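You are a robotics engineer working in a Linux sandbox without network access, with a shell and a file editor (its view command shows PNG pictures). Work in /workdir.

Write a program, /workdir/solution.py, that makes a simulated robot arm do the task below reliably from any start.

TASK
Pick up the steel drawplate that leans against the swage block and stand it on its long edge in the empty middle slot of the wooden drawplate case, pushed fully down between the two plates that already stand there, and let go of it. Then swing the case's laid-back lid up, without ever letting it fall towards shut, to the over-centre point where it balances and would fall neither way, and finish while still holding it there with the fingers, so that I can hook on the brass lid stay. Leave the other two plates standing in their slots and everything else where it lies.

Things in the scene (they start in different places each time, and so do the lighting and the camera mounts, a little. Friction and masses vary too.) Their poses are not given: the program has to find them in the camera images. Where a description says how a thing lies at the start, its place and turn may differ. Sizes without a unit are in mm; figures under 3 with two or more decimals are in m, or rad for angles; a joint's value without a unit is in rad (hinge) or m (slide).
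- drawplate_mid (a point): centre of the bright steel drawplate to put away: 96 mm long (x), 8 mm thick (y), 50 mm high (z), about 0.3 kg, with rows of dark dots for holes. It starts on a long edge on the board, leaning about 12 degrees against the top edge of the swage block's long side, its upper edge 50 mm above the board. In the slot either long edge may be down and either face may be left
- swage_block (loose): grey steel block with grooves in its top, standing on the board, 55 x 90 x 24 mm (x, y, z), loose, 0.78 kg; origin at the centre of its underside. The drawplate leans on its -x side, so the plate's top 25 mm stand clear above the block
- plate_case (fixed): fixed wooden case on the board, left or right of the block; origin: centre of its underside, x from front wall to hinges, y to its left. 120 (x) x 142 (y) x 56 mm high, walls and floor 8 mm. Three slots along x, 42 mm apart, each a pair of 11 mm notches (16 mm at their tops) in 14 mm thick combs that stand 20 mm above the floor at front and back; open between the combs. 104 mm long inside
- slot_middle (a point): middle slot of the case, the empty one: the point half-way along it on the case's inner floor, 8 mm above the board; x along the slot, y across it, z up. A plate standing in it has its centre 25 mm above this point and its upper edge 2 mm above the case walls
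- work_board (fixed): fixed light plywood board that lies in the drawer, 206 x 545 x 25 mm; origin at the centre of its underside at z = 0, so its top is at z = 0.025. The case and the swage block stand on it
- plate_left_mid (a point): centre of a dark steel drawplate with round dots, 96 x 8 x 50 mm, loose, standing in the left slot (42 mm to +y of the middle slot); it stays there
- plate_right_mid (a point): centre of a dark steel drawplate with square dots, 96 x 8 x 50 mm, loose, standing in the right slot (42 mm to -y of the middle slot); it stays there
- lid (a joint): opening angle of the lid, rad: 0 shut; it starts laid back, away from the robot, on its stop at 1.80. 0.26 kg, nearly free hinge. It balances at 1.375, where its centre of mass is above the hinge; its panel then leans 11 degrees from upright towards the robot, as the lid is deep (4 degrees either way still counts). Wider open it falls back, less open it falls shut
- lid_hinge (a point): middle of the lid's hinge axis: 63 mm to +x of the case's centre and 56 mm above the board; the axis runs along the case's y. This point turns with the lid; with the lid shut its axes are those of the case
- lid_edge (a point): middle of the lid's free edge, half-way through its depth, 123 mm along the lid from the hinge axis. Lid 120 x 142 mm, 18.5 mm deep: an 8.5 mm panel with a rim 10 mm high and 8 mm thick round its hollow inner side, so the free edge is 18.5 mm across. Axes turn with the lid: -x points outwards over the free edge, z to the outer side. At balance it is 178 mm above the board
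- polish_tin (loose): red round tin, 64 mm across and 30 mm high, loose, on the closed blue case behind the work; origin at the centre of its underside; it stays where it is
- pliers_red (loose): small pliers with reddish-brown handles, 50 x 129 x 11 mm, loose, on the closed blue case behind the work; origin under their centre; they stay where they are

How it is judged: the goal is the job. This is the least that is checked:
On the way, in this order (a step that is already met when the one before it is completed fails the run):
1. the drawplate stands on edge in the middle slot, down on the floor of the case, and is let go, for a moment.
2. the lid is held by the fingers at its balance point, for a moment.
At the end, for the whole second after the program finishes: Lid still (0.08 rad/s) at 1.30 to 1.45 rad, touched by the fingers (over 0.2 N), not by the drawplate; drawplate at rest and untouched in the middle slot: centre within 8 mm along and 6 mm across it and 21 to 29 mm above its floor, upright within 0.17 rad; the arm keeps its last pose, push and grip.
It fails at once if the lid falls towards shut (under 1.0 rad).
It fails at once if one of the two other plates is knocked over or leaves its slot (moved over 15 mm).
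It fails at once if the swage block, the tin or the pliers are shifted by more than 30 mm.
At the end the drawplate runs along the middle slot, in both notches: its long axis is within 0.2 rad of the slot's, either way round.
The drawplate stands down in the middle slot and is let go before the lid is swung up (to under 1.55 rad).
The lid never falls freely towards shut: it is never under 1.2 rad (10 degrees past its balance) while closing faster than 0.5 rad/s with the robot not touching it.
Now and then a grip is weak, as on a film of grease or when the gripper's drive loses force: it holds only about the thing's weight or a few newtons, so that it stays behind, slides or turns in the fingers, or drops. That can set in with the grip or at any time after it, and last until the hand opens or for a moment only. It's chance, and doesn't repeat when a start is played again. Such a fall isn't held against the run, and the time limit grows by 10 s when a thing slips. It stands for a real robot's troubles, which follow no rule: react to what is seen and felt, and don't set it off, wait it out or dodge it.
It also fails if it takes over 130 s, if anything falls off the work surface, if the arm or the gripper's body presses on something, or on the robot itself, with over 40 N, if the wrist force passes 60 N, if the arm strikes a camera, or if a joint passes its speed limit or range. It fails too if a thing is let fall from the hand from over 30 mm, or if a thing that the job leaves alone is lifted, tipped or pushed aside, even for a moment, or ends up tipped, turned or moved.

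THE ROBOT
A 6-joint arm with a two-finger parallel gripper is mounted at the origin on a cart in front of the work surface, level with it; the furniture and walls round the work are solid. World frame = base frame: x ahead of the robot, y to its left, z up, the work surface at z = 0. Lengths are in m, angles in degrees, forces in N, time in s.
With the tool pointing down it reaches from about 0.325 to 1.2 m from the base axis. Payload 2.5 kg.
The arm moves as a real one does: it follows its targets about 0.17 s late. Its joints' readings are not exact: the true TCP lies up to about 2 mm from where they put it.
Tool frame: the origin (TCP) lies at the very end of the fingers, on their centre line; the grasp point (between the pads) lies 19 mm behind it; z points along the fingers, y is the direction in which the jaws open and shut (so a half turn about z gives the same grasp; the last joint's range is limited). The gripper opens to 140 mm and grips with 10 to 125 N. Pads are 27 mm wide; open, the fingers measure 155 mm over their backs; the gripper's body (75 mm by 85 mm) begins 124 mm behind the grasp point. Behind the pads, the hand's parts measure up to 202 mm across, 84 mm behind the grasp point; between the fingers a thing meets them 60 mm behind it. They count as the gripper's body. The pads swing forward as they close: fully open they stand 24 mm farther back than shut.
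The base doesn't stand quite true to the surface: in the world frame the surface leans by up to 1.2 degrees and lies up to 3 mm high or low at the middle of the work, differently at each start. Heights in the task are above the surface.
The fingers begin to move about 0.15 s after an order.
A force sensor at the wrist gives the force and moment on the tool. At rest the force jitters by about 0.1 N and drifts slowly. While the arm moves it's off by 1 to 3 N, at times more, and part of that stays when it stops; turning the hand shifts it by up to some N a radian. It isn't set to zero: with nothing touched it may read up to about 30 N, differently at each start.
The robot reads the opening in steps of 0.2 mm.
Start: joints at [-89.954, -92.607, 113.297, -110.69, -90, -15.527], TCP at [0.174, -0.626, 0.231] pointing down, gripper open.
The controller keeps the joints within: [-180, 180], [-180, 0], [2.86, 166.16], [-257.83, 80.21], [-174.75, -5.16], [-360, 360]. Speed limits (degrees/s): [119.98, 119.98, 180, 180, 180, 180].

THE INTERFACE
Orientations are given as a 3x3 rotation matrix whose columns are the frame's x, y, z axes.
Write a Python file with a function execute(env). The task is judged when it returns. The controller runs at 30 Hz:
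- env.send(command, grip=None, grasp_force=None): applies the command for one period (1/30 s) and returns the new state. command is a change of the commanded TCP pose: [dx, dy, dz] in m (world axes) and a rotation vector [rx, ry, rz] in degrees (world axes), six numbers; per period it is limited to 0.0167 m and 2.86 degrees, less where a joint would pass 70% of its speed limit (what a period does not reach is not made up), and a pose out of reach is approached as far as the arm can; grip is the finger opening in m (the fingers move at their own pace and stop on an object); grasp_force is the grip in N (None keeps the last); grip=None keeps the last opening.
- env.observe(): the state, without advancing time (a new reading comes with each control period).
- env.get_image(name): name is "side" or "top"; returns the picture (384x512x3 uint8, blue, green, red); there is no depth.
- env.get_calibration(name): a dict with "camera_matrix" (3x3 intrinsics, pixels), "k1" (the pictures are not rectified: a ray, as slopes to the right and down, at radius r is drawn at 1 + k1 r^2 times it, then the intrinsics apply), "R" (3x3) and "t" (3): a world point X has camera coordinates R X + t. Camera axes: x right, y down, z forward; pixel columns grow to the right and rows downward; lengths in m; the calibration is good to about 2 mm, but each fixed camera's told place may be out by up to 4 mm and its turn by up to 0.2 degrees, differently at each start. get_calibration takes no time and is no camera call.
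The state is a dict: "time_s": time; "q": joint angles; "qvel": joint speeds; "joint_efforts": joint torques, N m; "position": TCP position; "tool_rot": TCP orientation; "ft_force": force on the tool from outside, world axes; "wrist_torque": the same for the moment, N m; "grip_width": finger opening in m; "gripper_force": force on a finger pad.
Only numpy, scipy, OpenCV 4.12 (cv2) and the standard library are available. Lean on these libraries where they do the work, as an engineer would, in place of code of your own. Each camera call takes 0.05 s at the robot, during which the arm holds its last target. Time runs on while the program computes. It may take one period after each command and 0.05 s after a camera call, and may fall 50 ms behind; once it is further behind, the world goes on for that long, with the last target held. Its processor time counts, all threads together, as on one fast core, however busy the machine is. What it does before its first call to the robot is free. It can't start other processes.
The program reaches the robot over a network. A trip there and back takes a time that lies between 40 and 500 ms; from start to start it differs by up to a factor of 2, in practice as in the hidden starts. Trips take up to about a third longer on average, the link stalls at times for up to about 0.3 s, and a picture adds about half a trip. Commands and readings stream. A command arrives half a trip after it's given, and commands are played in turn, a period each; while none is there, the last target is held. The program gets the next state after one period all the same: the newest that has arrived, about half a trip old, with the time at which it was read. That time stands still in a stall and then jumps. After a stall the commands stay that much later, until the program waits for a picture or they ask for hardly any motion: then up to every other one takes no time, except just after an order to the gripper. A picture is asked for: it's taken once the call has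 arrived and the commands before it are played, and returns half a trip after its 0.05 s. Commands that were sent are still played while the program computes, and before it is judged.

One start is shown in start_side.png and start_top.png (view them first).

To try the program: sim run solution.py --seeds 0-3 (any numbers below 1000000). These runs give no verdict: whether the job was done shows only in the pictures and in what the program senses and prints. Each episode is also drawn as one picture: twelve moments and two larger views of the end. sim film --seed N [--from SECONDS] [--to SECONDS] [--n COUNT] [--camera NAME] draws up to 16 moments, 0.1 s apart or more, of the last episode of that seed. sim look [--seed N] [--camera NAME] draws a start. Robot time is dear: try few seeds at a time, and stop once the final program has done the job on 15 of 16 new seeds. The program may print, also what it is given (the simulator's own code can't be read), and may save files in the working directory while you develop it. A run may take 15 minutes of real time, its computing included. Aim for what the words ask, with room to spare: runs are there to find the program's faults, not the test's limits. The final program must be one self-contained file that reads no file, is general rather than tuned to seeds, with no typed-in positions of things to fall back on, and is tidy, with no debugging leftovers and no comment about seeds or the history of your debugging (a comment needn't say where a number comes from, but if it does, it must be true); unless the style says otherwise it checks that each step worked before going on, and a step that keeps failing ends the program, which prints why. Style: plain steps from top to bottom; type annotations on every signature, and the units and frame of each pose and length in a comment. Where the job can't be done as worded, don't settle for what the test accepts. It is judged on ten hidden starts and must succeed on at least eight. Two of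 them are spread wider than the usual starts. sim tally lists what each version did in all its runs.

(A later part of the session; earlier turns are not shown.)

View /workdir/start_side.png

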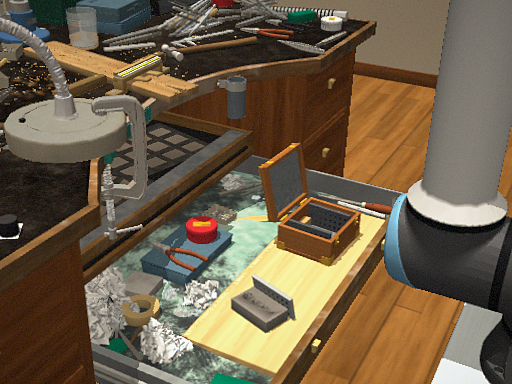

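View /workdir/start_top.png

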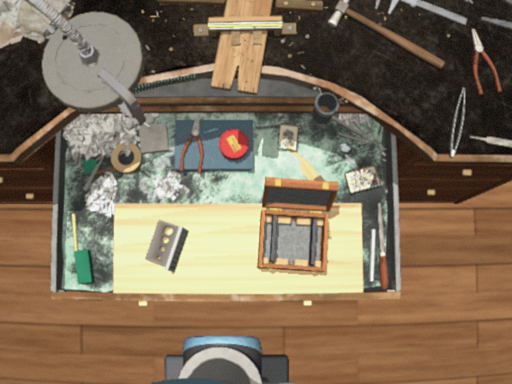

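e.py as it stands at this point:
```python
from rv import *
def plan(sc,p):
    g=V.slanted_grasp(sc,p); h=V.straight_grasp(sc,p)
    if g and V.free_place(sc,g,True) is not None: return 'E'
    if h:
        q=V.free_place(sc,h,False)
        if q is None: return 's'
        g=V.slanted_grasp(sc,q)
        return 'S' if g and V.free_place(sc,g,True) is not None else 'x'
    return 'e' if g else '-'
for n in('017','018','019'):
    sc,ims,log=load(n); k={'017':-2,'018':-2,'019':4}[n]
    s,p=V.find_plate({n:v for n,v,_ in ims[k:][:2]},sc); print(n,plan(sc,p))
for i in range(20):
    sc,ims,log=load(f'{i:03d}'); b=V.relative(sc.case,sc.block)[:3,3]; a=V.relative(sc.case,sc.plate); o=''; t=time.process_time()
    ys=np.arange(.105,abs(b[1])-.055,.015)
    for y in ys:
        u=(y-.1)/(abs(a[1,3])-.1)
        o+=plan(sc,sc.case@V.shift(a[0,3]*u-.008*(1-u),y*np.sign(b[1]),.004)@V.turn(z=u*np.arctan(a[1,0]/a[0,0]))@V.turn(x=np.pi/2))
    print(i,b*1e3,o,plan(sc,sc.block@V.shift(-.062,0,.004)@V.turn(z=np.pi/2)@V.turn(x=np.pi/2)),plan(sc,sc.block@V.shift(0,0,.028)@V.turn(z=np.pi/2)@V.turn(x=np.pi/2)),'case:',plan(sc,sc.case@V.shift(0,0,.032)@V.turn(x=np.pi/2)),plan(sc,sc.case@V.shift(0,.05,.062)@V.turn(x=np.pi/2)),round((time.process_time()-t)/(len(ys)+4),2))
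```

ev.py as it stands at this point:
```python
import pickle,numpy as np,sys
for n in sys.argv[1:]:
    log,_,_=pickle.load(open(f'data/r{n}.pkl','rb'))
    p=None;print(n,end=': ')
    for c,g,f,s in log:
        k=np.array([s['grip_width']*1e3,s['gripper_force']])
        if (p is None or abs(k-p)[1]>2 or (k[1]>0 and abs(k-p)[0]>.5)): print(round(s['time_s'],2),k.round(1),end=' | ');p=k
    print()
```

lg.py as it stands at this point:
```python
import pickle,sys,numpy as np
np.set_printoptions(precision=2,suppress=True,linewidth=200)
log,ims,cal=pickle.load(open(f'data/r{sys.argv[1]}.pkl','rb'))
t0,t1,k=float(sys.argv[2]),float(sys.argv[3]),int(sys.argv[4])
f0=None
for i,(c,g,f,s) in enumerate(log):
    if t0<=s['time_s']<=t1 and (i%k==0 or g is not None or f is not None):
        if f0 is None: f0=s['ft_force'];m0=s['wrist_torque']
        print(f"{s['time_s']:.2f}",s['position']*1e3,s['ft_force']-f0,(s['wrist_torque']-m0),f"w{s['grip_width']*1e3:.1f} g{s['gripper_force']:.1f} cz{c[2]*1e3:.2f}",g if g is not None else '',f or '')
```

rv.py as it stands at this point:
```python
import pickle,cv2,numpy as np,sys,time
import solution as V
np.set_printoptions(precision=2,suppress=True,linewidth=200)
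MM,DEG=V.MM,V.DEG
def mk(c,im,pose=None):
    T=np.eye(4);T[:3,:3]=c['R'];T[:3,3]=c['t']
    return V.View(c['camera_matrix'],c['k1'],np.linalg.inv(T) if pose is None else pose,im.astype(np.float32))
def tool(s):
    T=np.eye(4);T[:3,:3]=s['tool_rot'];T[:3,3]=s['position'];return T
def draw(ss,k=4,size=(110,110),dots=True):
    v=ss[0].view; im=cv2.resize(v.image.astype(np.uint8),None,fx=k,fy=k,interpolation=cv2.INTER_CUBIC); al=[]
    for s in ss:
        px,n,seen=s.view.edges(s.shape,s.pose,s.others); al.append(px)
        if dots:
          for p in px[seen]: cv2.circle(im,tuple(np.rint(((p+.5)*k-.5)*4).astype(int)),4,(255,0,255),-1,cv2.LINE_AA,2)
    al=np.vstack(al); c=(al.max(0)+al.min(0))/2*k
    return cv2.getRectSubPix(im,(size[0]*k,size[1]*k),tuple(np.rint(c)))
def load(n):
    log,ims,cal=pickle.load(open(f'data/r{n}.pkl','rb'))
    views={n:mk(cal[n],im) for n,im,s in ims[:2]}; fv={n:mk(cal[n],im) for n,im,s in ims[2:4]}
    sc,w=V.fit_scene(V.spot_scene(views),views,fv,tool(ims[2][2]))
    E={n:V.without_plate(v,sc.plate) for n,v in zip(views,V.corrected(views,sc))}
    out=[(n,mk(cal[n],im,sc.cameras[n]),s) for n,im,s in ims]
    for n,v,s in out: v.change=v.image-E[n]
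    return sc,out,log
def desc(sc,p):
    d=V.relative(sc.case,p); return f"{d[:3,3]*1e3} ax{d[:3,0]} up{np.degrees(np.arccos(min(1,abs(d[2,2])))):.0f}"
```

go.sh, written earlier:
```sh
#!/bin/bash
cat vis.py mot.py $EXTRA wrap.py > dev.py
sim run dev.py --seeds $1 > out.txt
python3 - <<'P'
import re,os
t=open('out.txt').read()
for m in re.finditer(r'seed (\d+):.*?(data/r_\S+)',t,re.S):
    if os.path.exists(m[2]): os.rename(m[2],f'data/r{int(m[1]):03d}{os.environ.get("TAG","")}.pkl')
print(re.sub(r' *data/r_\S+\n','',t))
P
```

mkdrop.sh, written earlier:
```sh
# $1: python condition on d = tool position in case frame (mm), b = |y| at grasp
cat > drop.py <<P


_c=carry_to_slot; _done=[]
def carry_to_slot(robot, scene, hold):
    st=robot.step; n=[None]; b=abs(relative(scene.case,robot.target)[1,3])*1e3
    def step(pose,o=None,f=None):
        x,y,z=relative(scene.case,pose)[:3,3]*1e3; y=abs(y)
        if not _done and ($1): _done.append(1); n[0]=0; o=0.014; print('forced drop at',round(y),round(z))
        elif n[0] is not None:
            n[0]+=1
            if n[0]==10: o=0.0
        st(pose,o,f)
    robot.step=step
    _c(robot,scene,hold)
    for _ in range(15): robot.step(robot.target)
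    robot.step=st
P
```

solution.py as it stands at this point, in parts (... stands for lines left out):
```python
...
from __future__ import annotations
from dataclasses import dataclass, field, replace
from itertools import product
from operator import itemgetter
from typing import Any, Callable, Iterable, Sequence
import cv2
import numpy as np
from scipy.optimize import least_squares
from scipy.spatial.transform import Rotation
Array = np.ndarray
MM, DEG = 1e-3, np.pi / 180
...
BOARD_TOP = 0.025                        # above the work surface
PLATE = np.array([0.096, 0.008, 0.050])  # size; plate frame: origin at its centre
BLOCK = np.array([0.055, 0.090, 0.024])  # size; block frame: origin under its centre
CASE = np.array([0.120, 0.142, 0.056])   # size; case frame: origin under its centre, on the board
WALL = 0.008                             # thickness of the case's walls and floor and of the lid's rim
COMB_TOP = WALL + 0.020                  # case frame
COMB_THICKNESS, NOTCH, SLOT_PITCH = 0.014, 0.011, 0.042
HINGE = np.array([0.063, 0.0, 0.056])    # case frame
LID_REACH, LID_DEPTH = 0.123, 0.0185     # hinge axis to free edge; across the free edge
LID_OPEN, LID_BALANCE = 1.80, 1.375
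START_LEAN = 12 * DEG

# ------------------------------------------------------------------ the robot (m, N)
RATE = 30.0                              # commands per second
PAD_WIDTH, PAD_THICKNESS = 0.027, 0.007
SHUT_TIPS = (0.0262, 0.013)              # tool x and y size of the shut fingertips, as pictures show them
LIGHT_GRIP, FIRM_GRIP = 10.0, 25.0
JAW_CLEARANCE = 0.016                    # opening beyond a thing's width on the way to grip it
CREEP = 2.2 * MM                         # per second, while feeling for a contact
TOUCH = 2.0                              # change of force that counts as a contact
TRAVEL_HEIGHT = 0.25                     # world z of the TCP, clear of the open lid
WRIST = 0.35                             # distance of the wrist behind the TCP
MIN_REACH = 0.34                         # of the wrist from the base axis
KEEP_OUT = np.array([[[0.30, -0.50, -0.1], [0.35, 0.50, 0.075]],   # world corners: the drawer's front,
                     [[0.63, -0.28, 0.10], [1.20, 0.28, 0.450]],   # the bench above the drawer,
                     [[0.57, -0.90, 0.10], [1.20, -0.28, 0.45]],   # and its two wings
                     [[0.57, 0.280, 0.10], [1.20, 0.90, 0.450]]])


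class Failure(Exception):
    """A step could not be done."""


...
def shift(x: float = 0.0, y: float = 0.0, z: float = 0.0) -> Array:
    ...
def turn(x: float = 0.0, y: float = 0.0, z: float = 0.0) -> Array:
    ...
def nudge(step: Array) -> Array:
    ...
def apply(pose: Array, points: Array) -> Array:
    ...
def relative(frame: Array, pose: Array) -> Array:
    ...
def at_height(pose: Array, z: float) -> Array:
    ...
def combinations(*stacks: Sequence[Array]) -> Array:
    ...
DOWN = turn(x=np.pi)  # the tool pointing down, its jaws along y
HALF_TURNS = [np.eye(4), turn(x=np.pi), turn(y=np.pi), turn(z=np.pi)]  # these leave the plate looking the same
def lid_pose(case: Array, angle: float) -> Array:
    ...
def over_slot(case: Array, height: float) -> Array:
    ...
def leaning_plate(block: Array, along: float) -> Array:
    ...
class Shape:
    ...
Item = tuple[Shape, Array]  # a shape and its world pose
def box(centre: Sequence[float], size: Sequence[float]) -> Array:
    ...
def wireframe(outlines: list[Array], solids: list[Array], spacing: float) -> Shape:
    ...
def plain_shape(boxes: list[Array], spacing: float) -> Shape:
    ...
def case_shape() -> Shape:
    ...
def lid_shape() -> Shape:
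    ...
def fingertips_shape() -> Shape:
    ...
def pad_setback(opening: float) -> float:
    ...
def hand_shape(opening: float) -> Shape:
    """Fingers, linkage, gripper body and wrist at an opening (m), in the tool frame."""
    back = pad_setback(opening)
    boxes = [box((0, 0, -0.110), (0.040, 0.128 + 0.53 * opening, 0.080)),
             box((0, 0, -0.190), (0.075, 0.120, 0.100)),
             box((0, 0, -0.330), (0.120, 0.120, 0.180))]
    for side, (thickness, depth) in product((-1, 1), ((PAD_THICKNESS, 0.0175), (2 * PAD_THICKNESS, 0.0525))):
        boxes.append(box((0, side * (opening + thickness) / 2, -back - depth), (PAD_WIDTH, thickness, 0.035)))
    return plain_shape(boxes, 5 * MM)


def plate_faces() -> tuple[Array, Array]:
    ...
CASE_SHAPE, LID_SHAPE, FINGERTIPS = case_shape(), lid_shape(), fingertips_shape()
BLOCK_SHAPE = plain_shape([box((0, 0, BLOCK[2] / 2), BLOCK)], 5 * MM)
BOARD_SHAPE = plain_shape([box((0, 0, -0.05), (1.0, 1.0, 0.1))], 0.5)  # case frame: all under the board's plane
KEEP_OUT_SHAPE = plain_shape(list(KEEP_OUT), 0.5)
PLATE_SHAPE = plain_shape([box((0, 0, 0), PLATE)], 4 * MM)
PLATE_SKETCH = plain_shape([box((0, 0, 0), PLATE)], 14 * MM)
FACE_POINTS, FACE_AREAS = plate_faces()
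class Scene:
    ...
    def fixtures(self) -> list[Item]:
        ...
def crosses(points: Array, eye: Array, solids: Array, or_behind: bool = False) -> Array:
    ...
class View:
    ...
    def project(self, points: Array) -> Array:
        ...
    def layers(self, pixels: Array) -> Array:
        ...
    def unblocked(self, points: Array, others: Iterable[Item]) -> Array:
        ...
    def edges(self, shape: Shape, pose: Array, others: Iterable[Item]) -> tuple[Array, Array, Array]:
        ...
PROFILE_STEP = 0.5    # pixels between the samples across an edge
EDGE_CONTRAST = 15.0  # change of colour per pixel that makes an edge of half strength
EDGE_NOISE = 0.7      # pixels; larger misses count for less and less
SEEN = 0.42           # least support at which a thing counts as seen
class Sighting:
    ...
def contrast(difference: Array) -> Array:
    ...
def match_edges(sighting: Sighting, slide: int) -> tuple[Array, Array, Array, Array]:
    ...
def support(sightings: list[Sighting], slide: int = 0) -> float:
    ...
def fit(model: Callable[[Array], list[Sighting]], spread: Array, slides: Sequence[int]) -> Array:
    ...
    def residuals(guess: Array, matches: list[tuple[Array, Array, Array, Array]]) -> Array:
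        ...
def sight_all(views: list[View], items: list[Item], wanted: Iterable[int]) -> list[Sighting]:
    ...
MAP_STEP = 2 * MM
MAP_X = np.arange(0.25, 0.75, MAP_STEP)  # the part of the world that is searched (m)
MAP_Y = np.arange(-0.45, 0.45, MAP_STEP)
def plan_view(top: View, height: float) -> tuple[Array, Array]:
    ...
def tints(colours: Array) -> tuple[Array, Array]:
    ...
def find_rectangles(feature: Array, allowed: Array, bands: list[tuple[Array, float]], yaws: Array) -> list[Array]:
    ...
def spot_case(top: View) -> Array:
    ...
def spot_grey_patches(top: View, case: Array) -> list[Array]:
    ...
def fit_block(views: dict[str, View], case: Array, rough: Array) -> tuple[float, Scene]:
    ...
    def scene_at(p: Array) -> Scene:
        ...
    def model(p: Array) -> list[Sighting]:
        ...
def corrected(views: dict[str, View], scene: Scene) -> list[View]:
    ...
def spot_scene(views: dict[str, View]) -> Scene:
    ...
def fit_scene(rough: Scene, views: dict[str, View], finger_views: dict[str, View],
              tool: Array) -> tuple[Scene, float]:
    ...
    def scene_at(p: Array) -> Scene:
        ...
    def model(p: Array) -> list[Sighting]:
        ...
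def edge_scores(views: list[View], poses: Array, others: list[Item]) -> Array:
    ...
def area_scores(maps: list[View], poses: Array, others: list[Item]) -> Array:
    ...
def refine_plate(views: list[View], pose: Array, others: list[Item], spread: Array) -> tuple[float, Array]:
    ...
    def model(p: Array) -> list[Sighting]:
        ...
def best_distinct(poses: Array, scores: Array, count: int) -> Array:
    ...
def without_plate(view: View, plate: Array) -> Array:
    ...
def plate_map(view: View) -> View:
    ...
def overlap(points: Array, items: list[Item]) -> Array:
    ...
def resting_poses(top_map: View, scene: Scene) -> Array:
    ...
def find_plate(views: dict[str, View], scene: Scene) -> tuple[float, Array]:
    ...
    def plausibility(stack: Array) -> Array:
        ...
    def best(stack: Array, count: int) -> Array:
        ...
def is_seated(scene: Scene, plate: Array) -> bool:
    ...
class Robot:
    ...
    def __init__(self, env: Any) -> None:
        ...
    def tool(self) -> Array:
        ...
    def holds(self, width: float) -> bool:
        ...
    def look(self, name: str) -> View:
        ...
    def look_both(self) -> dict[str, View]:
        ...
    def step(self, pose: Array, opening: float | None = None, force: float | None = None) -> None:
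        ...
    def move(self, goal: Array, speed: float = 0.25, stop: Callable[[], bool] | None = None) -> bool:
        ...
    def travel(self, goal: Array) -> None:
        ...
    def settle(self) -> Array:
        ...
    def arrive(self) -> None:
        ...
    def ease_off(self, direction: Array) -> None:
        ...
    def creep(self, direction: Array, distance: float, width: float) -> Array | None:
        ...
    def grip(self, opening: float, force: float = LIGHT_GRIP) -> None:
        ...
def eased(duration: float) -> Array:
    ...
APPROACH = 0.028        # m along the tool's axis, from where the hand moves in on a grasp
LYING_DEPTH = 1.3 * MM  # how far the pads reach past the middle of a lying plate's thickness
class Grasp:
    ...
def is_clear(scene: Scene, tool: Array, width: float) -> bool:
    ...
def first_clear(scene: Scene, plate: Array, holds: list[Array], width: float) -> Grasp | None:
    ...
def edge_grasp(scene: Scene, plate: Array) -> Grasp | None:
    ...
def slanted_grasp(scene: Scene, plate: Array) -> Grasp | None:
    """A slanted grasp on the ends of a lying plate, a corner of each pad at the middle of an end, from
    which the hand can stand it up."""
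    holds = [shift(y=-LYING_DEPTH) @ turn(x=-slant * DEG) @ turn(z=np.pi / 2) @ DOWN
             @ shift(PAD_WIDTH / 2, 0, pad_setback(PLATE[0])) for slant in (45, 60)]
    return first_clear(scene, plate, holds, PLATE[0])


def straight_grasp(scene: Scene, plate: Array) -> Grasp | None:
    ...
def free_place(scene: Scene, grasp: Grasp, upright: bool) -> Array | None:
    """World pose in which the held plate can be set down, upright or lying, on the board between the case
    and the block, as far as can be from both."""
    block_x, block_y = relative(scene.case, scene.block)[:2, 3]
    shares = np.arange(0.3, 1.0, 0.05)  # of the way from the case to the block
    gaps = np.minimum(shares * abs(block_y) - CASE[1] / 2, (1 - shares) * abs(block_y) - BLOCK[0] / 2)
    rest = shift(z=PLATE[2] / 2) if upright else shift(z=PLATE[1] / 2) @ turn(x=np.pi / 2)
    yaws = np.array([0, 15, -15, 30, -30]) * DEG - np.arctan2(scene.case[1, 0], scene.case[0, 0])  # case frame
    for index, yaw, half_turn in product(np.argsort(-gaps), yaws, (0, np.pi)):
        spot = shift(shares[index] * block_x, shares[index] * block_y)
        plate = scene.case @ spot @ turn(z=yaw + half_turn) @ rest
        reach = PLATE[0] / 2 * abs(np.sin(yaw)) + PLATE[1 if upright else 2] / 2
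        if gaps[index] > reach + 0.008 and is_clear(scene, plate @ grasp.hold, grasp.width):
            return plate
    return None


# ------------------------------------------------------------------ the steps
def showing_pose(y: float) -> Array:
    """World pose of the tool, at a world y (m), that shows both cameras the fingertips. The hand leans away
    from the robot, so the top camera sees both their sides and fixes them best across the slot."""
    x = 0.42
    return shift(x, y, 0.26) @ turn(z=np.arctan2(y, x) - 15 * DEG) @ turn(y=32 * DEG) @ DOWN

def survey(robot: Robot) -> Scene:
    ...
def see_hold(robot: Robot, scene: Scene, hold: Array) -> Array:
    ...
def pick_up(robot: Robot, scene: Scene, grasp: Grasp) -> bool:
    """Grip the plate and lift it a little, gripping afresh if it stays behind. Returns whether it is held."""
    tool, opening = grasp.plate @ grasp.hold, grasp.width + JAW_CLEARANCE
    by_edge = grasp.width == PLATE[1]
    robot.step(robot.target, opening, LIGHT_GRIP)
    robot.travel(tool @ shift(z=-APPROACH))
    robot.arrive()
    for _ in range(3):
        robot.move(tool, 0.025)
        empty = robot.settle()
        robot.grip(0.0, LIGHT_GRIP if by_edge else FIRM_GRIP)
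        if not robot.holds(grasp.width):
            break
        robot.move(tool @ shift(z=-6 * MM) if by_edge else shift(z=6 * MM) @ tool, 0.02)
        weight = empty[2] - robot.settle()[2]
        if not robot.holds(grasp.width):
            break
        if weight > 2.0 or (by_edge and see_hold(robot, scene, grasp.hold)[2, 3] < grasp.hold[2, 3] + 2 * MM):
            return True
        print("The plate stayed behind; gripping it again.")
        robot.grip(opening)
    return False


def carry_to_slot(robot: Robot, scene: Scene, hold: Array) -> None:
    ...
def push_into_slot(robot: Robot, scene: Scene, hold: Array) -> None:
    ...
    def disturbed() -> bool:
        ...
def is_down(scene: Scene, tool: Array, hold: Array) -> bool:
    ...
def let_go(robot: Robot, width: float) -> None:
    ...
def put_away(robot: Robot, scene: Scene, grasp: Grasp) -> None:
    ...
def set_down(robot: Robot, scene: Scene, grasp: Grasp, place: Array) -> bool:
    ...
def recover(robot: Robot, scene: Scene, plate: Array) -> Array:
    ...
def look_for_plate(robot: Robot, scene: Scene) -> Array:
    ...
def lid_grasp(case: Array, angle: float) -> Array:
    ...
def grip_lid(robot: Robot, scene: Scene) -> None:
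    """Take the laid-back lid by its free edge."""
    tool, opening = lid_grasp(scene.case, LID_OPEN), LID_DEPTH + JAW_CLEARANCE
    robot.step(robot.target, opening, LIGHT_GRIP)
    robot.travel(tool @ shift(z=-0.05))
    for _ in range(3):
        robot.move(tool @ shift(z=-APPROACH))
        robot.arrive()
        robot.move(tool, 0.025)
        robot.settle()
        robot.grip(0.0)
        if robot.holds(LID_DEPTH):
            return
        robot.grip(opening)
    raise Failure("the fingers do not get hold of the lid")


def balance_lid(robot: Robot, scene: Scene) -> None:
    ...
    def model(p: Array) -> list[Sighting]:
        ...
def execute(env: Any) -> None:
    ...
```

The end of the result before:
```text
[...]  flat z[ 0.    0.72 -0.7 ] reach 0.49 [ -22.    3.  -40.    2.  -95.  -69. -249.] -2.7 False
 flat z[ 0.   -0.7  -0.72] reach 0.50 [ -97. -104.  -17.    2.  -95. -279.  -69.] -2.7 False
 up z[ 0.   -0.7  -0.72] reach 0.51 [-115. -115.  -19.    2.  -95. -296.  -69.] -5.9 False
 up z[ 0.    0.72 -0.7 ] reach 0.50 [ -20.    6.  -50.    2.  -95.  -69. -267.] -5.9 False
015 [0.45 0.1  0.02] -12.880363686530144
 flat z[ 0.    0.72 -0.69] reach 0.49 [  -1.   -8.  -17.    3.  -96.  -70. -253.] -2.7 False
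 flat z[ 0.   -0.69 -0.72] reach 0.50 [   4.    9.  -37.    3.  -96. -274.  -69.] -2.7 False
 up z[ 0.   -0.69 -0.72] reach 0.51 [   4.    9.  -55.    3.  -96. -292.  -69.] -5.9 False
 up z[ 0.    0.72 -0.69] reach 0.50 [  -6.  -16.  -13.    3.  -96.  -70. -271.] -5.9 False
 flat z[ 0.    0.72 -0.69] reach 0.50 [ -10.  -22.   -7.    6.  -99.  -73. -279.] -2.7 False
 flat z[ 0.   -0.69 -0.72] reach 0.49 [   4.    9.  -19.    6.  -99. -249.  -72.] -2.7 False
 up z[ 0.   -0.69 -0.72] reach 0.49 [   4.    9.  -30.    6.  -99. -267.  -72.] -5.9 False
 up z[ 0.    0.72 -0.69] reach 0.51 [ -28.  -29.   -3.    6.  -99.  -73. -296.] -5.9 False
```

```bash
cd /workdir; python3 - <<'E'
t=open('solution.py').read()
def rep(a,b):
    global t
    assert a in t,a
    t=t.replace(a,b)
rep('''    boxes = [box((0, 0, -0.110), (0.040, 0.128 + 0.53 * opening, 0.080)),
''','''    boxes = [box((0, 0, -back - 0.085), (0.036, opening + 0.062, 0.030)),
             box((0, 0, -0.128), (0.040, 0.128 + 0.53 * opening, 0.056)),
''')
rep("KEEP_OUT = np.array([[[0.30, -0.50, -0.1], [0.35, 0.50, 0.075]],   # world corners: the drawer's front,\n                     [[0.63, -0.28, 0.10], [1.20, 0.28, 0.450]],   # the bench above the drawer,\n                     [[0.57, -0.90, 0.10], [1.20, -0.28, 0.45]],   # and its two wings\n                     [[0.57, 0.280, 0.10], [1.20, 0.90, 0.450]]])",
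'''DRAWER_FRONT = 0.35                      # world x of its inner face
KEEP_OUT = np.array([[[0.30, -0.5, -0.1], [DRAWER_FRONT, 0.5, 0.075]],  # world corners: the drawer's front,
                     [[0.63, -0.28, 0.1], [1.2, 0.28, 0.45]],           # the bench above the drawer,
                     [[0.57, -0.9, 0.1], [1.2, -0.28, 0.45]],           # and its two wings
                     [[0.57, 0.28, 0.1], [1.2, 0.9, 0.45]]])''')
i=t.index("    block_x, block_y ="); j=t.index("# ------------------------------------------------------------------ the steps")
t=t[:i]+'''    back = np.linalg.inv(scene.case)
    block = (back @ scene.block)[:2, 3]  # case frame, as are the spots and the yaws
    rest = shift(z=PLATE[2] / 2) if upright else shift(z=PLATE[1] / 2) @ turn(x=np.pi / 2)
    yaws = np.array([0, 15, -15, 30, -30]) * DEG + np.arctan2(back[1, 0], back[0, 0])
    line = [(DRAWER_FRONT + 0.115, y, scene.case[2, 3]) for y in np.linspace(scene.case[1, 3], scene.block[1, 3], 25)]
    spots = apply(back, np.array(line))[:, :2]  # far enough into the drawer for the open hand
    gaps = np.minimum(abs(spots[:, 1]) - CASE[1] / 2, np.linalg.norm(spots - block, axis=1) - BLOCK[0] / 2)
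    for index, yaw, half_turn in product(np.argsort(-gaps)[:8], yaws, (0, np.pi)):
        plate = scene.case @ shift(*spots[index]) @ turn(z=yaw + half_turn) @ rest
        free = overlap(apply(plate, PLATE_SHAPE.points), scene.fixtures()) < -6 * MM
        if free and is_clear(scene, plate @ grasp.hold, grasp.width):
            return plate
    return None


'''+t[j:]
open('solution.py','w').write(t)
E
OMP_NUM_THREADS=1 python3 e.py; bash mkdrop.sh "y<b-25"; TAG=b EXTRA=drop.py ./go.sh 17-19
```

```text
017 E
018 E
019 E
0 [  71.36 -265.16    0.  ] -SEEEEEE E E case: - S 0.02
1 [ 81.63 239.77   0.  ] --SEEE E E case: - E 0.02
2 [  34.32 -225.36    0.  ] EEEEE E E case: - S 0.03
3 [ -0.8  178.87   0.  ] EE E E case: - E 0.04
4 [  49.68 -238.4    -0.  ] EEEEEE E E case: - S 0.02
5 [  4.54 292.62   0.  ] EEEEEEEEE E E case: - E 0.02
6 [   1.81 -176.71    0.  ] EE E E case: - E 0.02
7 [-12.16 250.75  -0.  ] EEEEEEE E E case: - E 0.02
8 [ -51.18 -248.3     0.  ] EEEEEE E E case: - E 0.02
9 [ 59.09 283.72   0.  ] EEEEEEEEE E E case: - E 0.02
10 [  56.29 -303.13    0.  ] EEEEEEEEEE E E case: - S 0.02
11 [ 110.92 -212.61    0.  ] -xxx E E case: - E 0.04
12 [-35.43 292.4    0.  ] EEEEEEEEE S E case: - E 0.02
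13 [ 21.63 230.5   -0.  ] EEEEE E E case: - E 0.02
14 [ 34.7  294.69  -0.  ] EEEEEEEEE E E case: - E 0.02
15 [  18.76 -169.66    0.  ] - s E case: - s 0.06
16 [  6.06 224.76  -0.  ] EEEEE E E case: - E 0.02
17 [   1.54 -361.42    0.  ] EEEEEEEEEEEEEE E E case: - E 0.02
18 [-24.67 228.51   0.  ] EEEEE E E case: - E 0.02
19 [-79.92 301.49   0.  ] EEEEEEEEEE E E case: - E 0.02
seed 17: ran (106.08 s, 1.51 s of it while the program computed)
  peaks (forces smoothed over 0.04 s; joint_speed as a share of its limit): {'wrist_N': 26.53, 'joint_speed': 0.45}
  printed:
    [5.9] fit_scene 0.53 case [449.05 135.11  26.78] yaw -4 plate [  13.02 -391.4    25.18] ax[-0.99 -0.14  0.  ] up13
    [15.7] pick_up True w0.008 [0. 0. 7.]
    forced drop at 360 116
    [27.4] find_plate 0.68 [  12.41 -293.57    3.41] ax[ 1.    0.07 -0.01] up90
    The plate has fallen over; standing it up.
    [38.2] pick_up True w0.096 [  0.     1.37 -16.42]
    [52.4] set_down [  0.18  -1.12 -15.51] w112.0
    [62.1] pick_up True w0.008 [0. 0. 7.]
    [66.0] see_hold [ 0.83 -0.    0.22] 0.0
    [81.8] push_into_slot [ 1.2  -0.03 33.73] ax[1. 0. 0.] up0 w7.3
    [88.8] find_plate 0.71 [ 1.33 -1.03 32.86] ax[1. 0. 0.] up1
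    Done: the plate is in its slot and the lid is held at 1.377 rad.
seed 18: ran (103.87 s, 1.43 s of it while the program computed)
  peaks (forces smoothed over 0.04 s; joint_speed as a share of its limit): {'wrist_N': 21.73, 'joint_speed': 0.46}
  printed:
    [5.9] fit_scene 0.67 case [ 459.45 -168.4    23.49] yaw -12 plate [-27.12 198.22  24.97] ax[-1.    0.06 -0.  ] up11
    [15.3] pick_up True w0.008 [0. 0. 7.]
    forced drop at 172 111
    [25.0] find_plate 0.65 [-20.26 131.12   4.12] ax[ 1.    0.01 -0.  ] up89
    The plate has fallen over; standing it up.
    [37.8] pick_up True w0.096 [  0.    -2.97 -16.55]
    [51.5] set_down [  0.37  -2.87 -15.23] w112.0
    [61.5] pick_up True w0.008 [0. 0. 7.]
    [64.8] see_hold [-1.59 -0.   -0.32] 0.0
    [81.1] push_into_slot [-1.21 -0.22 32.85] ax[1. 0. 0.] up0 w7.3
    [87.0] find_plate 0.71 [-1.11 -0.98 33.02] ax[-1.    0.    0.01] up4
    Done: the plate is in its slot and the lid is held at 1.377 rad.
seed 19: ran (102.03 s, 1.48 s of it while the program computed)
  peaks (forces smoothed over 0.04 s; joint_speed as a share of its limit): {'wrist_N': 18.58, 'joint_speed': 0.44}
  printed:
    [5.8] fit_scene 0.55 case [ 446.59 -156.94   21.42] yaw -12 plate [-73.5  271.1   25.22] ax[-0.96 -0.28 -0.  ] up11
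    [15.6] pick_up True w0.008 [0. 0. 7.]
    forced drop at 246 110
    [25.8] find_plate 0.65 [-51.01 202.03   5.1 ] ax[ 0.98  0.22 -0.01] up90
    The plate has fallen over; standing it up.
    [37.5] pick_up True w0.096 [  0.     1.37 -16.42]
    [50.3] set_down [  0.27   1.56 -17.39] w112.0
    [60.1] pick_up True w0.008 [0. 0. 7.]
    [63.7] see_hold [-0.05  0.   -0.69] 0.0
    [80.0] push_into_slot [ 0.33 -0.18 32.44] ax[1. 0. 0.] up0 w7.3
    [85.8] find_plate 0.76 [ 4.99 -0.82 32.99] ax[ 1. -0. -0.] up3
    Done: the plate is in its slot and the lid is held at 1.381 rad.
seed 17 drawn, picture: /workdir/pics/film_55_17.png
seed 18 drawn, picture: /workdir/pics/film_55_18.png
seed 19 drawn, picture: /workdir/pics/film_55_19.png
3 run
```

```bash
cd /workdir; bash mkdrop.sh "y<0.3"; EXTRA=drop.py ./go.sh 20-22;  bash mkdrop.sh "z>70"; EXTRA=drop.py ./go.sh 23-24; bash mkdrop.sh "y<30"; EXTRA=drop.py ./go.sh 25-26
```

```text
seed 20: ran (42.7 s, 1.24 s of it while the program computed)
  peaks (forces smoothed over 0.04 s; joint_speed as a share of its limit): {'wrist_N': 9.12, 'joint_speed': 0.33}
  printed:
    [5.9] fit_scene 0.55 case [ 466.51 -151.89   25.04] yaw 1 plate [ 10.41 288.06  25.15] ax[-0.84 -0.54  0.  ] up11
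    [16.0] pick_up True w0.008 [0. 0. 7.]
    forced drop at 0 112
    [26.4] find_plate 0.66 [-2.6  -1.17 32.55] ax[ 1.   -0.01 -0.  ] up3
    Done: the plate is in its slot and the lid is held at 1.376 rad.
seed 21: ran (42.91 s, 1.21 s of it while the program computed)
  peaks (forces smoothed over 0.04 s; joint_speed as a share of its limit): {'wrist_N': 5.99, 'joint_speed': 0.43}
  printed:
    [6.0] fit_scene 0.56 case [458.87 108.95  25.49] yaw -12 plate [  18.95 -246.25   25.11] ax[-0.99  0.15 -0.  ] up11
    [15.2] pick_up True w0.008 [0. 0. 7.]
    forced drop at 0 112
    [25.8] find_plate 0.72 [-1.4  -0.   33.27] ax[1. 0. 0.] up0
    Done: the plate is in its slot and the lid is held at 1.379 rad.
seed 22: ran (37.78 s, 1.22 s of it while the program computed)
  peaks (forces smoothed over 0.04 s; joint_speed as a share of its limit): {'wrist_N': 7.14, 'joint_speed': 0.34}
  printed:
    [5.4] fit_scene 0.51 case [ 440.11 -131.62   24.05] yaw 4 plate [  9.51 136.73  25.02] ax[-0.99 -0.15 -0.  ] up12
    [13.8] pick_up True w0.008 [0. 0. 7.]
    forced drop at 0 112
    [22.7] find_plate 0.79 [-1.78 -1.19 33.02] ax[1. 0. 0.] up4
    Done: the plate is in its slot and the lid is held at 1.372 rad.
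seed 20 drawn, picture: /workdir/pics/film_58_20.png
seed 21 drawn, picture: /workdir/pics/film_58_21.png
seed 22 drawn, picture: /workdir/pics/film_58_22.png
3 run

seed 23: ran (27.75 s, 1.43 s of it while the program computed)
  peaks (forces smoothed over 0.04 s; joint_speed as a share of its limit): {'wrist_N': 4.63, 'joint_speed': 0.43}
  printed:
    [5.6] fit_scene 0.53 case [448.38  87.82  24.88] yaw -11 plate [  21.06 -208.74   25.06] ax[-0.99  0.16 -0.  ] up12
    [14.2] pick_up True w0.008 [0. 0. 7.]
    forced drop at 206 71
    [24.3] find_plate 0.60 [  17.4  -241.84    4.98] ax[-0.99  0.16  0.  ] up88
    Stopped: the plate lies where the fingers cannot get at it.
seed 24: stopped at 150.01 s: out of time (150.01 s, 2.19 s of it while the program computed)
  peaks (forces smoothed over 0.04 s; joint_speed as a share of its limit): {'wrist_N': 50.62, 'joint_speed': 0.53}
  printed:
    [5.9] fit_scene 0.57 case [ 467.82 -150.94   22.44] yaw 0 plate [  0.3  173.34  25.07] ax[-0.96  0.27  0.  ] up11
    [15.3] pick_up True w0.008 [0. 0. 7.]
    forced drop at 176 74
    [25.0] find_plate 0.66 [-12.84 142.24   4.66] ax[-0.96  0.29 -0.01] up90
    The plate has fallen over; standing it up.
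    [37.5] pick_up True w0.096 [  0.    -2.97 -16.55]
    [46.6] set_down [ 0.19 -2.75 13.43] w112.0
    [52.9] find_plate 0.66 [ -9.05 139.79   4.03] ax[-0.96  0.28 -0.01] up89
    The plate has fallen over; standing it up.
    [65.6] pick_up True w0.096 [  0.    -2.97 -16.55]
    [79.4] set_down [  0.2   -2.67 -15.76] w112.0
    [89.4] pick_up True w0.008 [0. 0. 7.]
    [98.5] find_plate 0.74 [ -2.6  120.25  25.51] ax[-1.    0.03  0.01] up3
    [109.7] pick_up True w0.008 [0. 0. 7.]
    [113.0] see_hold [-1.65  0.    0.56] 0.0
    [129.3] push_into_slot [-1.53 -0.   33.23] ax[1. 0. 0.] up0 w7.3
    [135.1] find_plate 0.77 [ 0.29 -1.09 33.13] ax[ 1. -0.  0.] up4
seed 23 drawn, picture: /workdir/pics/film_60_23.png
seed 24 drawn, picture: /workdir/pics/film_60_24.png
2 run

seed 25: ran (33.12 s, 1.16 s of it while the program computed)
  peaks (forces smoothed over 0.04 s; joint_speed as a share of its limit): {'wrist_N': 3.44, 'joint_speed': 0.42}
  printed:
    [5.6] fit_scene 0.53 case [426.4   70.44  25.17] yaw -4 plate [  59.51 -190.54   25.29] ax[-0.96 -0.27  0.  ] up12
    [14.8] see_hold [0.42 0.   6.7 ] 0.0
    The plate stayed behind; gripping it again.
    [19.8] pick_up True w0.008 [0. 0. 7.]
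    forced drop at 26 112
    [29.8] find_plate 0.63 [-2.18 13.99 32.91] ax[ 1.    0.01 -0.01] up89
    Stopped: the plate lies where the fingers cannot get at it.
seed 26: ran (26.32 s, 1.23 s of it while the program computed)
  peaks (forces smoothed over 0.04 s; joint_speed as a share of its limit): {'wrist_N': 3.99, 'joint_speed': 0.41}
  printed:
    [5.2] fit_scene 0.62 case [440.58  44.31  21.45] yaw 6 plate [  22.91 -194.59   25.34] ax[-1.    0.05  0.  ] up11
    [13.7] pick_up True w0.008 [0. 0. 7.]
    forced drop at 26 112
    [23.3] find_plate 0.74 [ 2.69 13.7  38.2 ] ax[-1.    0.01 -0.01] up76
    Stopped: the plate lies where the fingers cannot get at it.
seed 25 drawn, picture: /workdir/pics/film_62_25.png
seed 26 drawn, picture: /workdir/pics/film_62_26.png
2 run
```

```bash
cd /workdir; python3 ev.py 024; python3 - <<'E'
import pickle,numpy as np
log,_,_=pickle.load(open(f'data/r024.pkl','rb'))
F=np.array([s['ft_force'] for *_,s in log]);F-=F[0];t=np.array([s['time_s'] for *_,s in log])
m=np.linalg.norm(F,axis=1); print([(round(float(a),1),round(float(b),1)) for a,b in zip(t,m) if b>14][::4],m.max())
E
python3 lg.py 024 35 39.5 5; echo; python3 lg.py 024 87 91.5 5; cat > f.py <<'E'
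from rv import *
def why(sc,t,w):
    P=V.apply(t,V.hand_shape(w+V.JAW_CLEARANCE).points);Q=V.apply(t,V.hand_shape(w).points)
    return f"z{t[:3,2]} reach {np.linalg.norm((t@V.shift(z=-.35))[:2,3]):.2f} {np.array([V.overlap(P,[i])*1e3 for i in sc.fixtures()+[(V.plain_shape([k],.5),np.eye(4)) for k in V.KEEP_OUT]]).round()} {V.overlap(Q,[(V.BOARD_SHAPE,sc.case)])*1e3:.1f} {V.is_clear(sc,t,w)}"
sc,ims,log=load('023'); s,p=V.find_plate({n:v for n,v,_ in ims[-2:]},sc); print(V.relative(sc.case,sc.block)[:3,3],p[:3,3])
for sl in(45,60):
  hold=V.shift(y=-1.3*MM)@V.turn(x=-sl*DEG)@V.turn(z=np.pi/2)@V.DOWN@V.shift(.0135,0,V.pad_setback(.096))
  for h in V.HALF_TURNS:
    t=p@h@hold
    if t[2,2]<0: print(' flat',why(sc,t,.096))
g=V.slanted_grasp(sc,p); print(g is None)
for y in np.linspace(sc.case[1,3],sc.block[1,3],25)[10:20:2]:
  for yaw in(0,np.pi): print(' up',round(y,3),why(sc,V.shift(.465,y,sc.case[2,3]+.025)@V.turn(z=yaw)@g.hold,.096))
E
python3 f.py
```

```text
024: 0.0 [139.9   0. ] | 13.74 [8.  3.9] | 13.78 [ 7.6 10.6] | 16.25 [8.2 0.1] | 36.04 [94.1 19.9] | 36.07 [93.9 24.6] | 36.92 [93.4 26.9] | 37.67 [89.1  7.8] | 37.71 [79.2 24.3] | 37.73 [72.4 24.5] | 37.74 [71.7 24.3] | 37.77 [70.5 23.9] | 38.17 [68.  21.6] | 38.21 [63.2 20.9] | 38.23 [54.7 13.6] | 38.27 [41.4  1.4] | 64.03 [94.1 19.5] | 64.06 [93.7 25. ] | 64.97 [93.4 27.5] | 78.67 [95.7  2.6] | 78.7 [103.3   0. ] | 87.85 [ 7.3 10.9] | 90.24 [6.4 8.6] | 90.28 [0.7 0. ] | 108.23 [8.  9.5] | 108.28 [ 7.3 11.8] | 129.96 [9.6 0. ] | 144.53 [18.5 11.6] | 147.68 [17.9  9.9] | 
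[(36.0, 24.8), (37.7, 50.5), (37.9, 47.1), (38.0, 50.2), (38.2, 44.6), (78.1, 14.3), (78.3, 17.5)] 55.69642439579118
35.02 [449.4  -24.55  25.23] [0. 0. 0.] [0. 0. 0.] w112.0 g0.0 cz0.00  
35.18 [449.39 -24.64  25.07] [-0.07  0.11 -0.22] [-0.01 -0.   -0.  ] w112.0 g0.0 cz0.00  
35.30 [449.39 -24.64  25.07] [-0.06  0.05 -0.  ] [-0.01 -0.01  0.01] w112.0 g0.0 cz0.00 0.0 25.0
35.37 [449.42 -24.63  25.08] [ 0.03  0.11 -0.12] [-0.  0.  0.] w112.0 g0.0 cz0.00  
35.49 [449.39 -24.66  25.05] [-0.    0.04 -0.05] [-0.01  0.01 -0.  ] w112.0 g0.0 cz0.00  
35.69 [449.42 -24.65  25.07] [-0.01  0.02 -0.08] [-0.01  0.01  0.  ] w112.0 g0.0 cz0.00  
35.87 [449.39 -24.64  25.04] [-0.02  0.07 -0.09] [-0.01  0.01 -0.  ] w112.0 g0.0 cz0.00  
36.04 [449.38 -24.63  25.05] [-3.68  7.74 23.3 ] [-1.54  2.16 -0.73] w94.1 g19.9 cz0.00  
36.19 [449.65 -24.76  25.37] [-2.07  1.53  8.7 ] [-0.81  1.33 -0.39] w93.7 g25.0 cz0.00  
36.36 [449.67 -24.74  25.38] [-2.11  1.56  8.62] [-0.81  1.33 -0.39] w93.7 g25.0 cz0.82  
36.53 [449.63 -24.76  25.36] [-2.2   1.53  8.62] [-0.81  1.33 -0.39] w93.7 g25.0 cz0.46  
36.71 [449.67 -24.73  25.36] [-2.13  1.62  8.59] [-0.81  1.34 -0.39] w93.7 g25.0 cz0.00  
36.88 [449.62 -24.75  25.38] [-1.    1.04  6.  ] [-0.58  0.9  -0.21] w93.7 g25.5 cz0.00  
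37.04 [449.08 -24.55  26.9 ] [ 0.36  0.08 -3.72] [ 0.58 -0.16  0.  ] w93.4 g27.5 cz0.00  
37.20 [449.2  -24.56  29.82] [ 0.38 -0.01 -3.6 ] [ 0.55 -0.17  0.01] w93.4 g27.5 cz0.00  
37.38 [449.16 -24.54  30.68] [ 0.07 -0.   -3.73] [ 0.57 -0.16  0.  ] w93.4 g27.5 cz0.00  
37.52 [449.12 -24.54  30.79] [ 0.14  0.13 -3.74] [ 0.56 -0.16  0.  ] w93.4 g27.5 cz0.00  
37.71 [449.92 -24.9   31.53] [24.57 -1.61 49.16] [-8.02 -3.92  3.34] w79.2 g24.3 cz5.93  
37.87 [451.64 -25.23  33.13] [-6.28  9.19 45.97] [-4.17  4.74 -1.55] w70.3 g23.0 cz9.97  
37.99 [451.62 -25.2   33.17] [-8.02 10.36 48.41] [-4.19  5.4  -1.94] w70.1 g24.3 cz11.32  
38.21 [451.11 -25.16  34.22] [-10.9    6.32  40.76] [-4.28  5.8  -2.05] w63.2 g20.9 cz9.97  
38.38 [449.31 -24.64  48.52] [-0.88  0.34 -2.19] [ 0.11 -0.01 -0.  ] w1.4 g0.0 cz5.93  
38.52 [449.58 -24.66  78.19] [-0.55  0.25 -0.96] [ 0.07 -0.01  0.  ] w0.0 g0.0 cz0.00  
38.69 [450.39 -24.7  131.06] [ 0.43 -0.11  0.23] [0.01 0.   0.01] w0.0 g0.0 cz0.00  
38.88 [450.65 -24.7  189.45] [-0.56  1.11  0.44] [-0.05  0.01  0.  ] w0.0 g0.0 cz0.00  
39.03 [450.37 -24.69 228.53] [0.52 0.46 0.99] [-0.11  0.04 -0.  ] w0.0 g0.0 cz0.00  
39.19 [449.97 -24.69 246.2 ] [ 0.17 -0.05  1.38] [-0.06  0.03  0.  ] w0.0 g0.0 cz0.00  
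39.36 [449.6  -24.7  249.47] [-0.12  0.39  0.08] [-0.01  0.02  0.02] w0.0 g0.0 cz0.00  
39.50 [449.64 -24.79 249.89] [-0.34  0.31  0.25] [0.   0.02 0.01] w0.0 g0.0 cz0.00  

87.03 [464.69 -32.97  56.09] [0. 0. 0.] [0. 0. 0.] w24.0 g0.0 cz0.00  
87.12 [464.68 -32.93  56.05] [-0.05  0.03  0.01] [-0.    0.01  0.01] w24.0 g0.0 cz0.00 0.0 10.0
87.19 [464.7  -32.95  56.05] [-0.06  0.17 -0.02] [-0.    0.01  0.  ] w24.0 g0.0 cz0.00  
87.36 [464.68 -32.93  56.03] [-0.07  0.11  0.04] [-0.01  0.01 -0.  ] w24.0 g0.0 cz0.00  
87.53 [464.71 -32.95  56.06] [0.05 0.06 0.03] [-0.    0.   -0.01] w24.0 g0.0 cz0.00  
87.68 [464.69 -32.93  56.04] [-0.03  0.08 -0.03] [0.   0.   0.01] w24.0 g0.0 cz0.00  
87.85 [464.71 -32.92  56.06] [ 1.19  4.59 -0.1 ] [ 1.2  -0.23 -0.01] w7.3 g10.9 cz0.00  
88.03 [464.74 -32.96  56.1 ] [0.07 0.16 0.41] [ 0.05 -0.05 -0.01] w7.3 g11.3 cz0.00  
88.19 [464.74 -32.97  56.1 ] [0.1  0.1  0.39] [ 0.06 -0.06 -0.01] w7.3 g11.3 cz0.89  
88.37 [464.77 -32.97  56.12] [0.17 0.15 0.39] [ 0.05 -0.05 -0.  ] w7.3 g11.3 cz0.17  
88.53 [464.72 -32.96  56.07] [0.16 0.14 0.36] [ 0.05 -0.06 -0.01] w7.3 g11.3 cz0.00  
88.69 [464.7  -32.95  56.11] [ 0.49 -0.26 -2.16] [-0.06 -0.15  0.  ] w7.3 g11.1 cz0.00  
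88.86 [464.35 -32.84  57.85] [-0.31 -0.01 -3.85] [0.   0.01 0.01] w7.3 g10.9 cz0.00  
89.03 [464.4  -32.89  60.85] [ 0.26  0.34 -3.42] [ 0.    0.01 -0.  ] w7.3 g10.9 cz0.00  
89.20 [464.38 -32.9   61.69] [ 0.07  0.22 -3.38] [-0.01  0.01 -0.  ] w7.3 g10.9 cz0.00  
89.37 [464.34 -32.89  61.78] [ 0.1   0.19 -3.45] [0.   0.01 0.  ] w7.3 g10.9 cz0.00  
89.53 [464.33 -32.87  61.77] [-0.02  0.15 -3.54] [ 0.    0.   -0.01] w7.3 g10.9 cz3.43  
89.68 [464.37 -32.88  61.79] [ 0.02  0.21 -3.46] [ 0.    0.01 -0.  ] w7.3 g10.9 cz5.65  
89.85 [464.34 -32.88  61.78] [ 0.05  0.18 -3.45] [ 0.  0. -0.] w7.3 g10.9 cz4.70  
90.03 [464.29 -32.82  61.92] [ 0.06  0.12 -4.16] [0.01 0.01 0.  ] w7.3 g10.9 cz0.58  
90.18 [464.37 -32.9   68.98] [-0.34 -0.37 -2.32] [-0.08  0.01  0.  ] w7.3 g9.7 cz0.22  
90.33 [464.62 -33.02  85.92] [ 0.49 -0.1   0.21] [-0.01  0.   -0.01] w0.0 g0.0 cz-0.01  
90.53 [464.95 -33.22 115.71] [-0.67 -0.01  0.2 ] [-0.    0.    0.01] w0.0 g0.0 cz-0.07  
90.67 [465.01 -33.35 129.21] [-0.24  0.4   1.27] [ 0.05 -0.02 -0.01] w0.0 g0.0 cz-0.09  
90.84 [464.09 -35.23 133.96] [0.45 0.83 0.03] [ 0.08 -0.01  0.  ] w0.0 g0.0 cz-0.07  
91.03 [460.85 -44.67 135.14] [-0.21 -0.2  -0.21] [-0.05  0.01  0.  ] w0.0 g0.0 cz-0.01  
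91.20 [458.97 -54.79 135.58] [-0.51  0.68  0.59] [0.12 0.03 0.01] w0.0 g0.0 cz0.00  
91.37 [460.43 -75.39 135.44] [-0.67  0.91  0.52] [0.1  0.02 0.  ] w0.0 g0.0 cz0.00  
91.50 [ 462.69 -100.43  135.16] [-0.73 -0.52  1.27] [ 0.    0.01 -0.  ] w0.0 g0.0 cz0.00  
[ 0.03 -0.18 -0.  ] [ 0.42 -0.15  0.03]
 flat z[-0.23 -0.64 -0.73] reach 0.50 [ -43.    8.  -12.   -6.  -48.  -95. -119.] -3.6 False
 flat z[ 0.26  0.69 -0.68] reach 0.50 [-146. -146.  -21.    9. -139.  -79. -398.] -3.6 False
 flat z[-0.16 -0.44 -0.88] reach 0.47 [ -71.  -28.  -17.   -3.  -76.  -95. -194.] -3.6 True
 flat z[ 0.19  0.5  -0.85] reach 0.47 [-141. -141.  -15.    4. -131.  -72. -393.] -3.6 False
False
 up 0.013 z[ 0.   -0.87 -0.5 ] reach 0.56 [   4.    8.  -62.  -21.  -71. -295.  -45.] -0.7 False
 up 0.013 z[-0.    0.87 -0.5 ] reach 0.55 [ -14.  -14.   -5.  -21.  -71.  -45. -270.] -0.5 False
 up -0.003 z[ 0.   -0.87 -0.5 ] reach 0.55 [   4.    9.  -48.  -21.  -71. -280.  -45.] -0.5 False
 up -0.003 z[-0.    0.87 -0.5 ] reach 0.55 [ -28.  -20.    1.  -21.  -71.  -45. -285.] -0.4 False
 up -0.018 z[ 0.   -0.87 -0.5 ] reach 0.54 [   4.    8.  -33.  -21.  -71. -265.  -45.] -0.4 False
 up -0.018 z[-0.    0.87 -0.5 ] reach 0.56 [ -32.  -24.    3.  -21.  -71.  -45. -300.] -0.2 False
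 up -0.033 z[ 0.   -0.87 -0.5 ] reach 0.54 [   4.    9.  -19.  -21.  -71. -250.  -45.] -0.3 False
 up -0.033 z[-0.    0.87 -0.5 ] reach 0.57 [ -38.  -35.    7.  -21.  -71.  -45. -315.] -0.1 False
 up -0.048 z[ 0.   -0.87 -0.5 ] reach 0.53 [   4.    9.   -5.  -21.  -71. -235.  -45.] -0.2 False
 up -0.048 z[-0.    0.87 -0.5 ] reach 0.58 [ -50.  -50.   10.  -21.  -71.  -45. -330.] 0.0 False
```

```bash
cd /workdir; python3 - <<'E'
t=open('solution.py').read()
def rep(a,b):
    global t
    assert a in t,a
    t=t.replace(a,b)
rep("robot.grip(0.0, LIGHT_GRIP if by_edge else FIRM_GRIP)","robot.grip(grasp.width - SQUEEZE, LIGHT_GRIP if by_edge else FIRM_GRIP)")
rep("        robot.grip(0.0)\n","        robot.grip(LID_DEPTH - SQUEEZE)\n")
rep("CREEP = 2.2","SQUEEZE = 0.007                          # shutting no further than this keeps a lost thing from being jammed\nCREEP = 2.2")
rep("holds = [shift(y=-LYING_DEPTH) @ turn(x=-slant","holds = [shift(0, -LYING_DEPTH, 4 * MM) @ turn(x=-slant")
rep("a corner of each pad at the middle of an end","a corner of each pad near the middle of an end")
open('solution.py','w').write(t)
E
cat > g.py <<'E'
from rv import *
from dataclasses import replace
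for n in sys.argv[1:]:
    sc,ims,log=load(n); k=max(i for i,x in enumerate(ims) if x[0]=='top')
    out=[]
    for vs in (ims[:2],ims[k-1:k+1]):
        vs=[replace(v,change=None) for _,v,_ in vs]
        m=lambda p:[V.Sighting(v,V.BLOCK_SHAPE,sc.block@V.shift(p[0],p[1])@V.turn(z=p[2]),sc.fixtures()[:2]+([(V.PLATE_SHAPE,sc.plate)] if not out else [])) for v in vs]
        out.append(V.fit(m,np.array([.01,.01,.1]),(3,1,0))/[MM,MM,DEG])
    print(n,out[1]-out[0])
E
python3 g.py 012 013 014 015 016 017b 018b 019b 020 021 022 024 025;  bash mkdrop.sh "z>70"; TAG=b EXTRA=drop.py ./go.sh 23-24
```

```text
012 [ 0.63  0.08 -0.15]
013 [ 0.95 -0.23 -0.61]
014 [ 0.46 -0.71  0.03]
015 [ 0.52 -0.16  0.14]
016 [ 0.08  0.08 -0.16]
017b [1.02 0.82 0.91]
018b [ 0.59  0.07 -0.36]
019b [ 0.67  0.13 -0.38]
020 [0.28 0.11 0.46]
021 [ 1.26 -0.19 -0.98]
022 [-1.41  0.01 -0.22]
024 [ 1.07  0.38 -0.13]
025 [ 0.3  -0.14  0.2 ]
seed 23: ran (27.71 s, 1.43 s of it while the program computed)
  peaks (forces smoothed over 0.04 s; joint_speed as a share of its limit): {'wrist_N': 4.64, 'joint_speed': 0.43}
  printed:
    [5.6] fit_scene 0.53 case [448.38  87.82  24.88] yaw -11 plate [  21.06 -208.74   25.06] ax[-0.99  0.16 -0.  ] up12
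    [14.2] pick_up True w0.008 [0. 0. 7.]
    forced drop at 206 71
    [24.3] find_plate 0.60 [  17.52 -242.02    4.67] ax[-0.99  0.17  0.  ] up88
    Stopped: the plate lies where the fingers cannot get at it.
seed 24: ran (103.79 s, 1.61 s of it while the program computed)
  peaks (forces smoothed over 0.04 s; joint_speed as a share of its limit): {'wrist_N': 20.96, 'joint_speed': 0.46}
  printed:
    [5.9] fit_scene 0.57 case [ 467.83 -150.88   22.52] yaw 0 plate [  0.29 173.34  25.07] ax[-0.96  0.27  0.  ] up11
    [15.2] pick_up True w0.008 [0. 0. 7.]
    forced drop at 176 74
    [24.9] find_plate 0.65 [-16.93 142.1    4.21] ax[-0.97  0.24 -0.01] up90
    The plate has fallen over; standing it up.
    [37.6] pick_up True w0.096 [  0.    -2.97 -12.55]
    [51.4] set_down [  0.18  -2.72 -11.58] w112.0
    [61.3] pick_up True w0.008 [0. 0. 7.]
    [64.6] see_hold [-1.59  0.    0.36] 0.0
    [81.3] push_into_slot [-1.27 -0.27 32.62] ax[1. 0. 0.] up0 w7.3
    [87.1] find_plate 0.76 [-0.4  -0.94 33.26] ax[-1.    0.01  0.01] up4
    Done: the plate is in its slot and the lid is held at 1.374 rad.
seed 23 drawn, picture: /workdir/pics/film_64_23.png
seed 24 drawn, picture: /workdir/pics/film_64_24.png
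2 run
```

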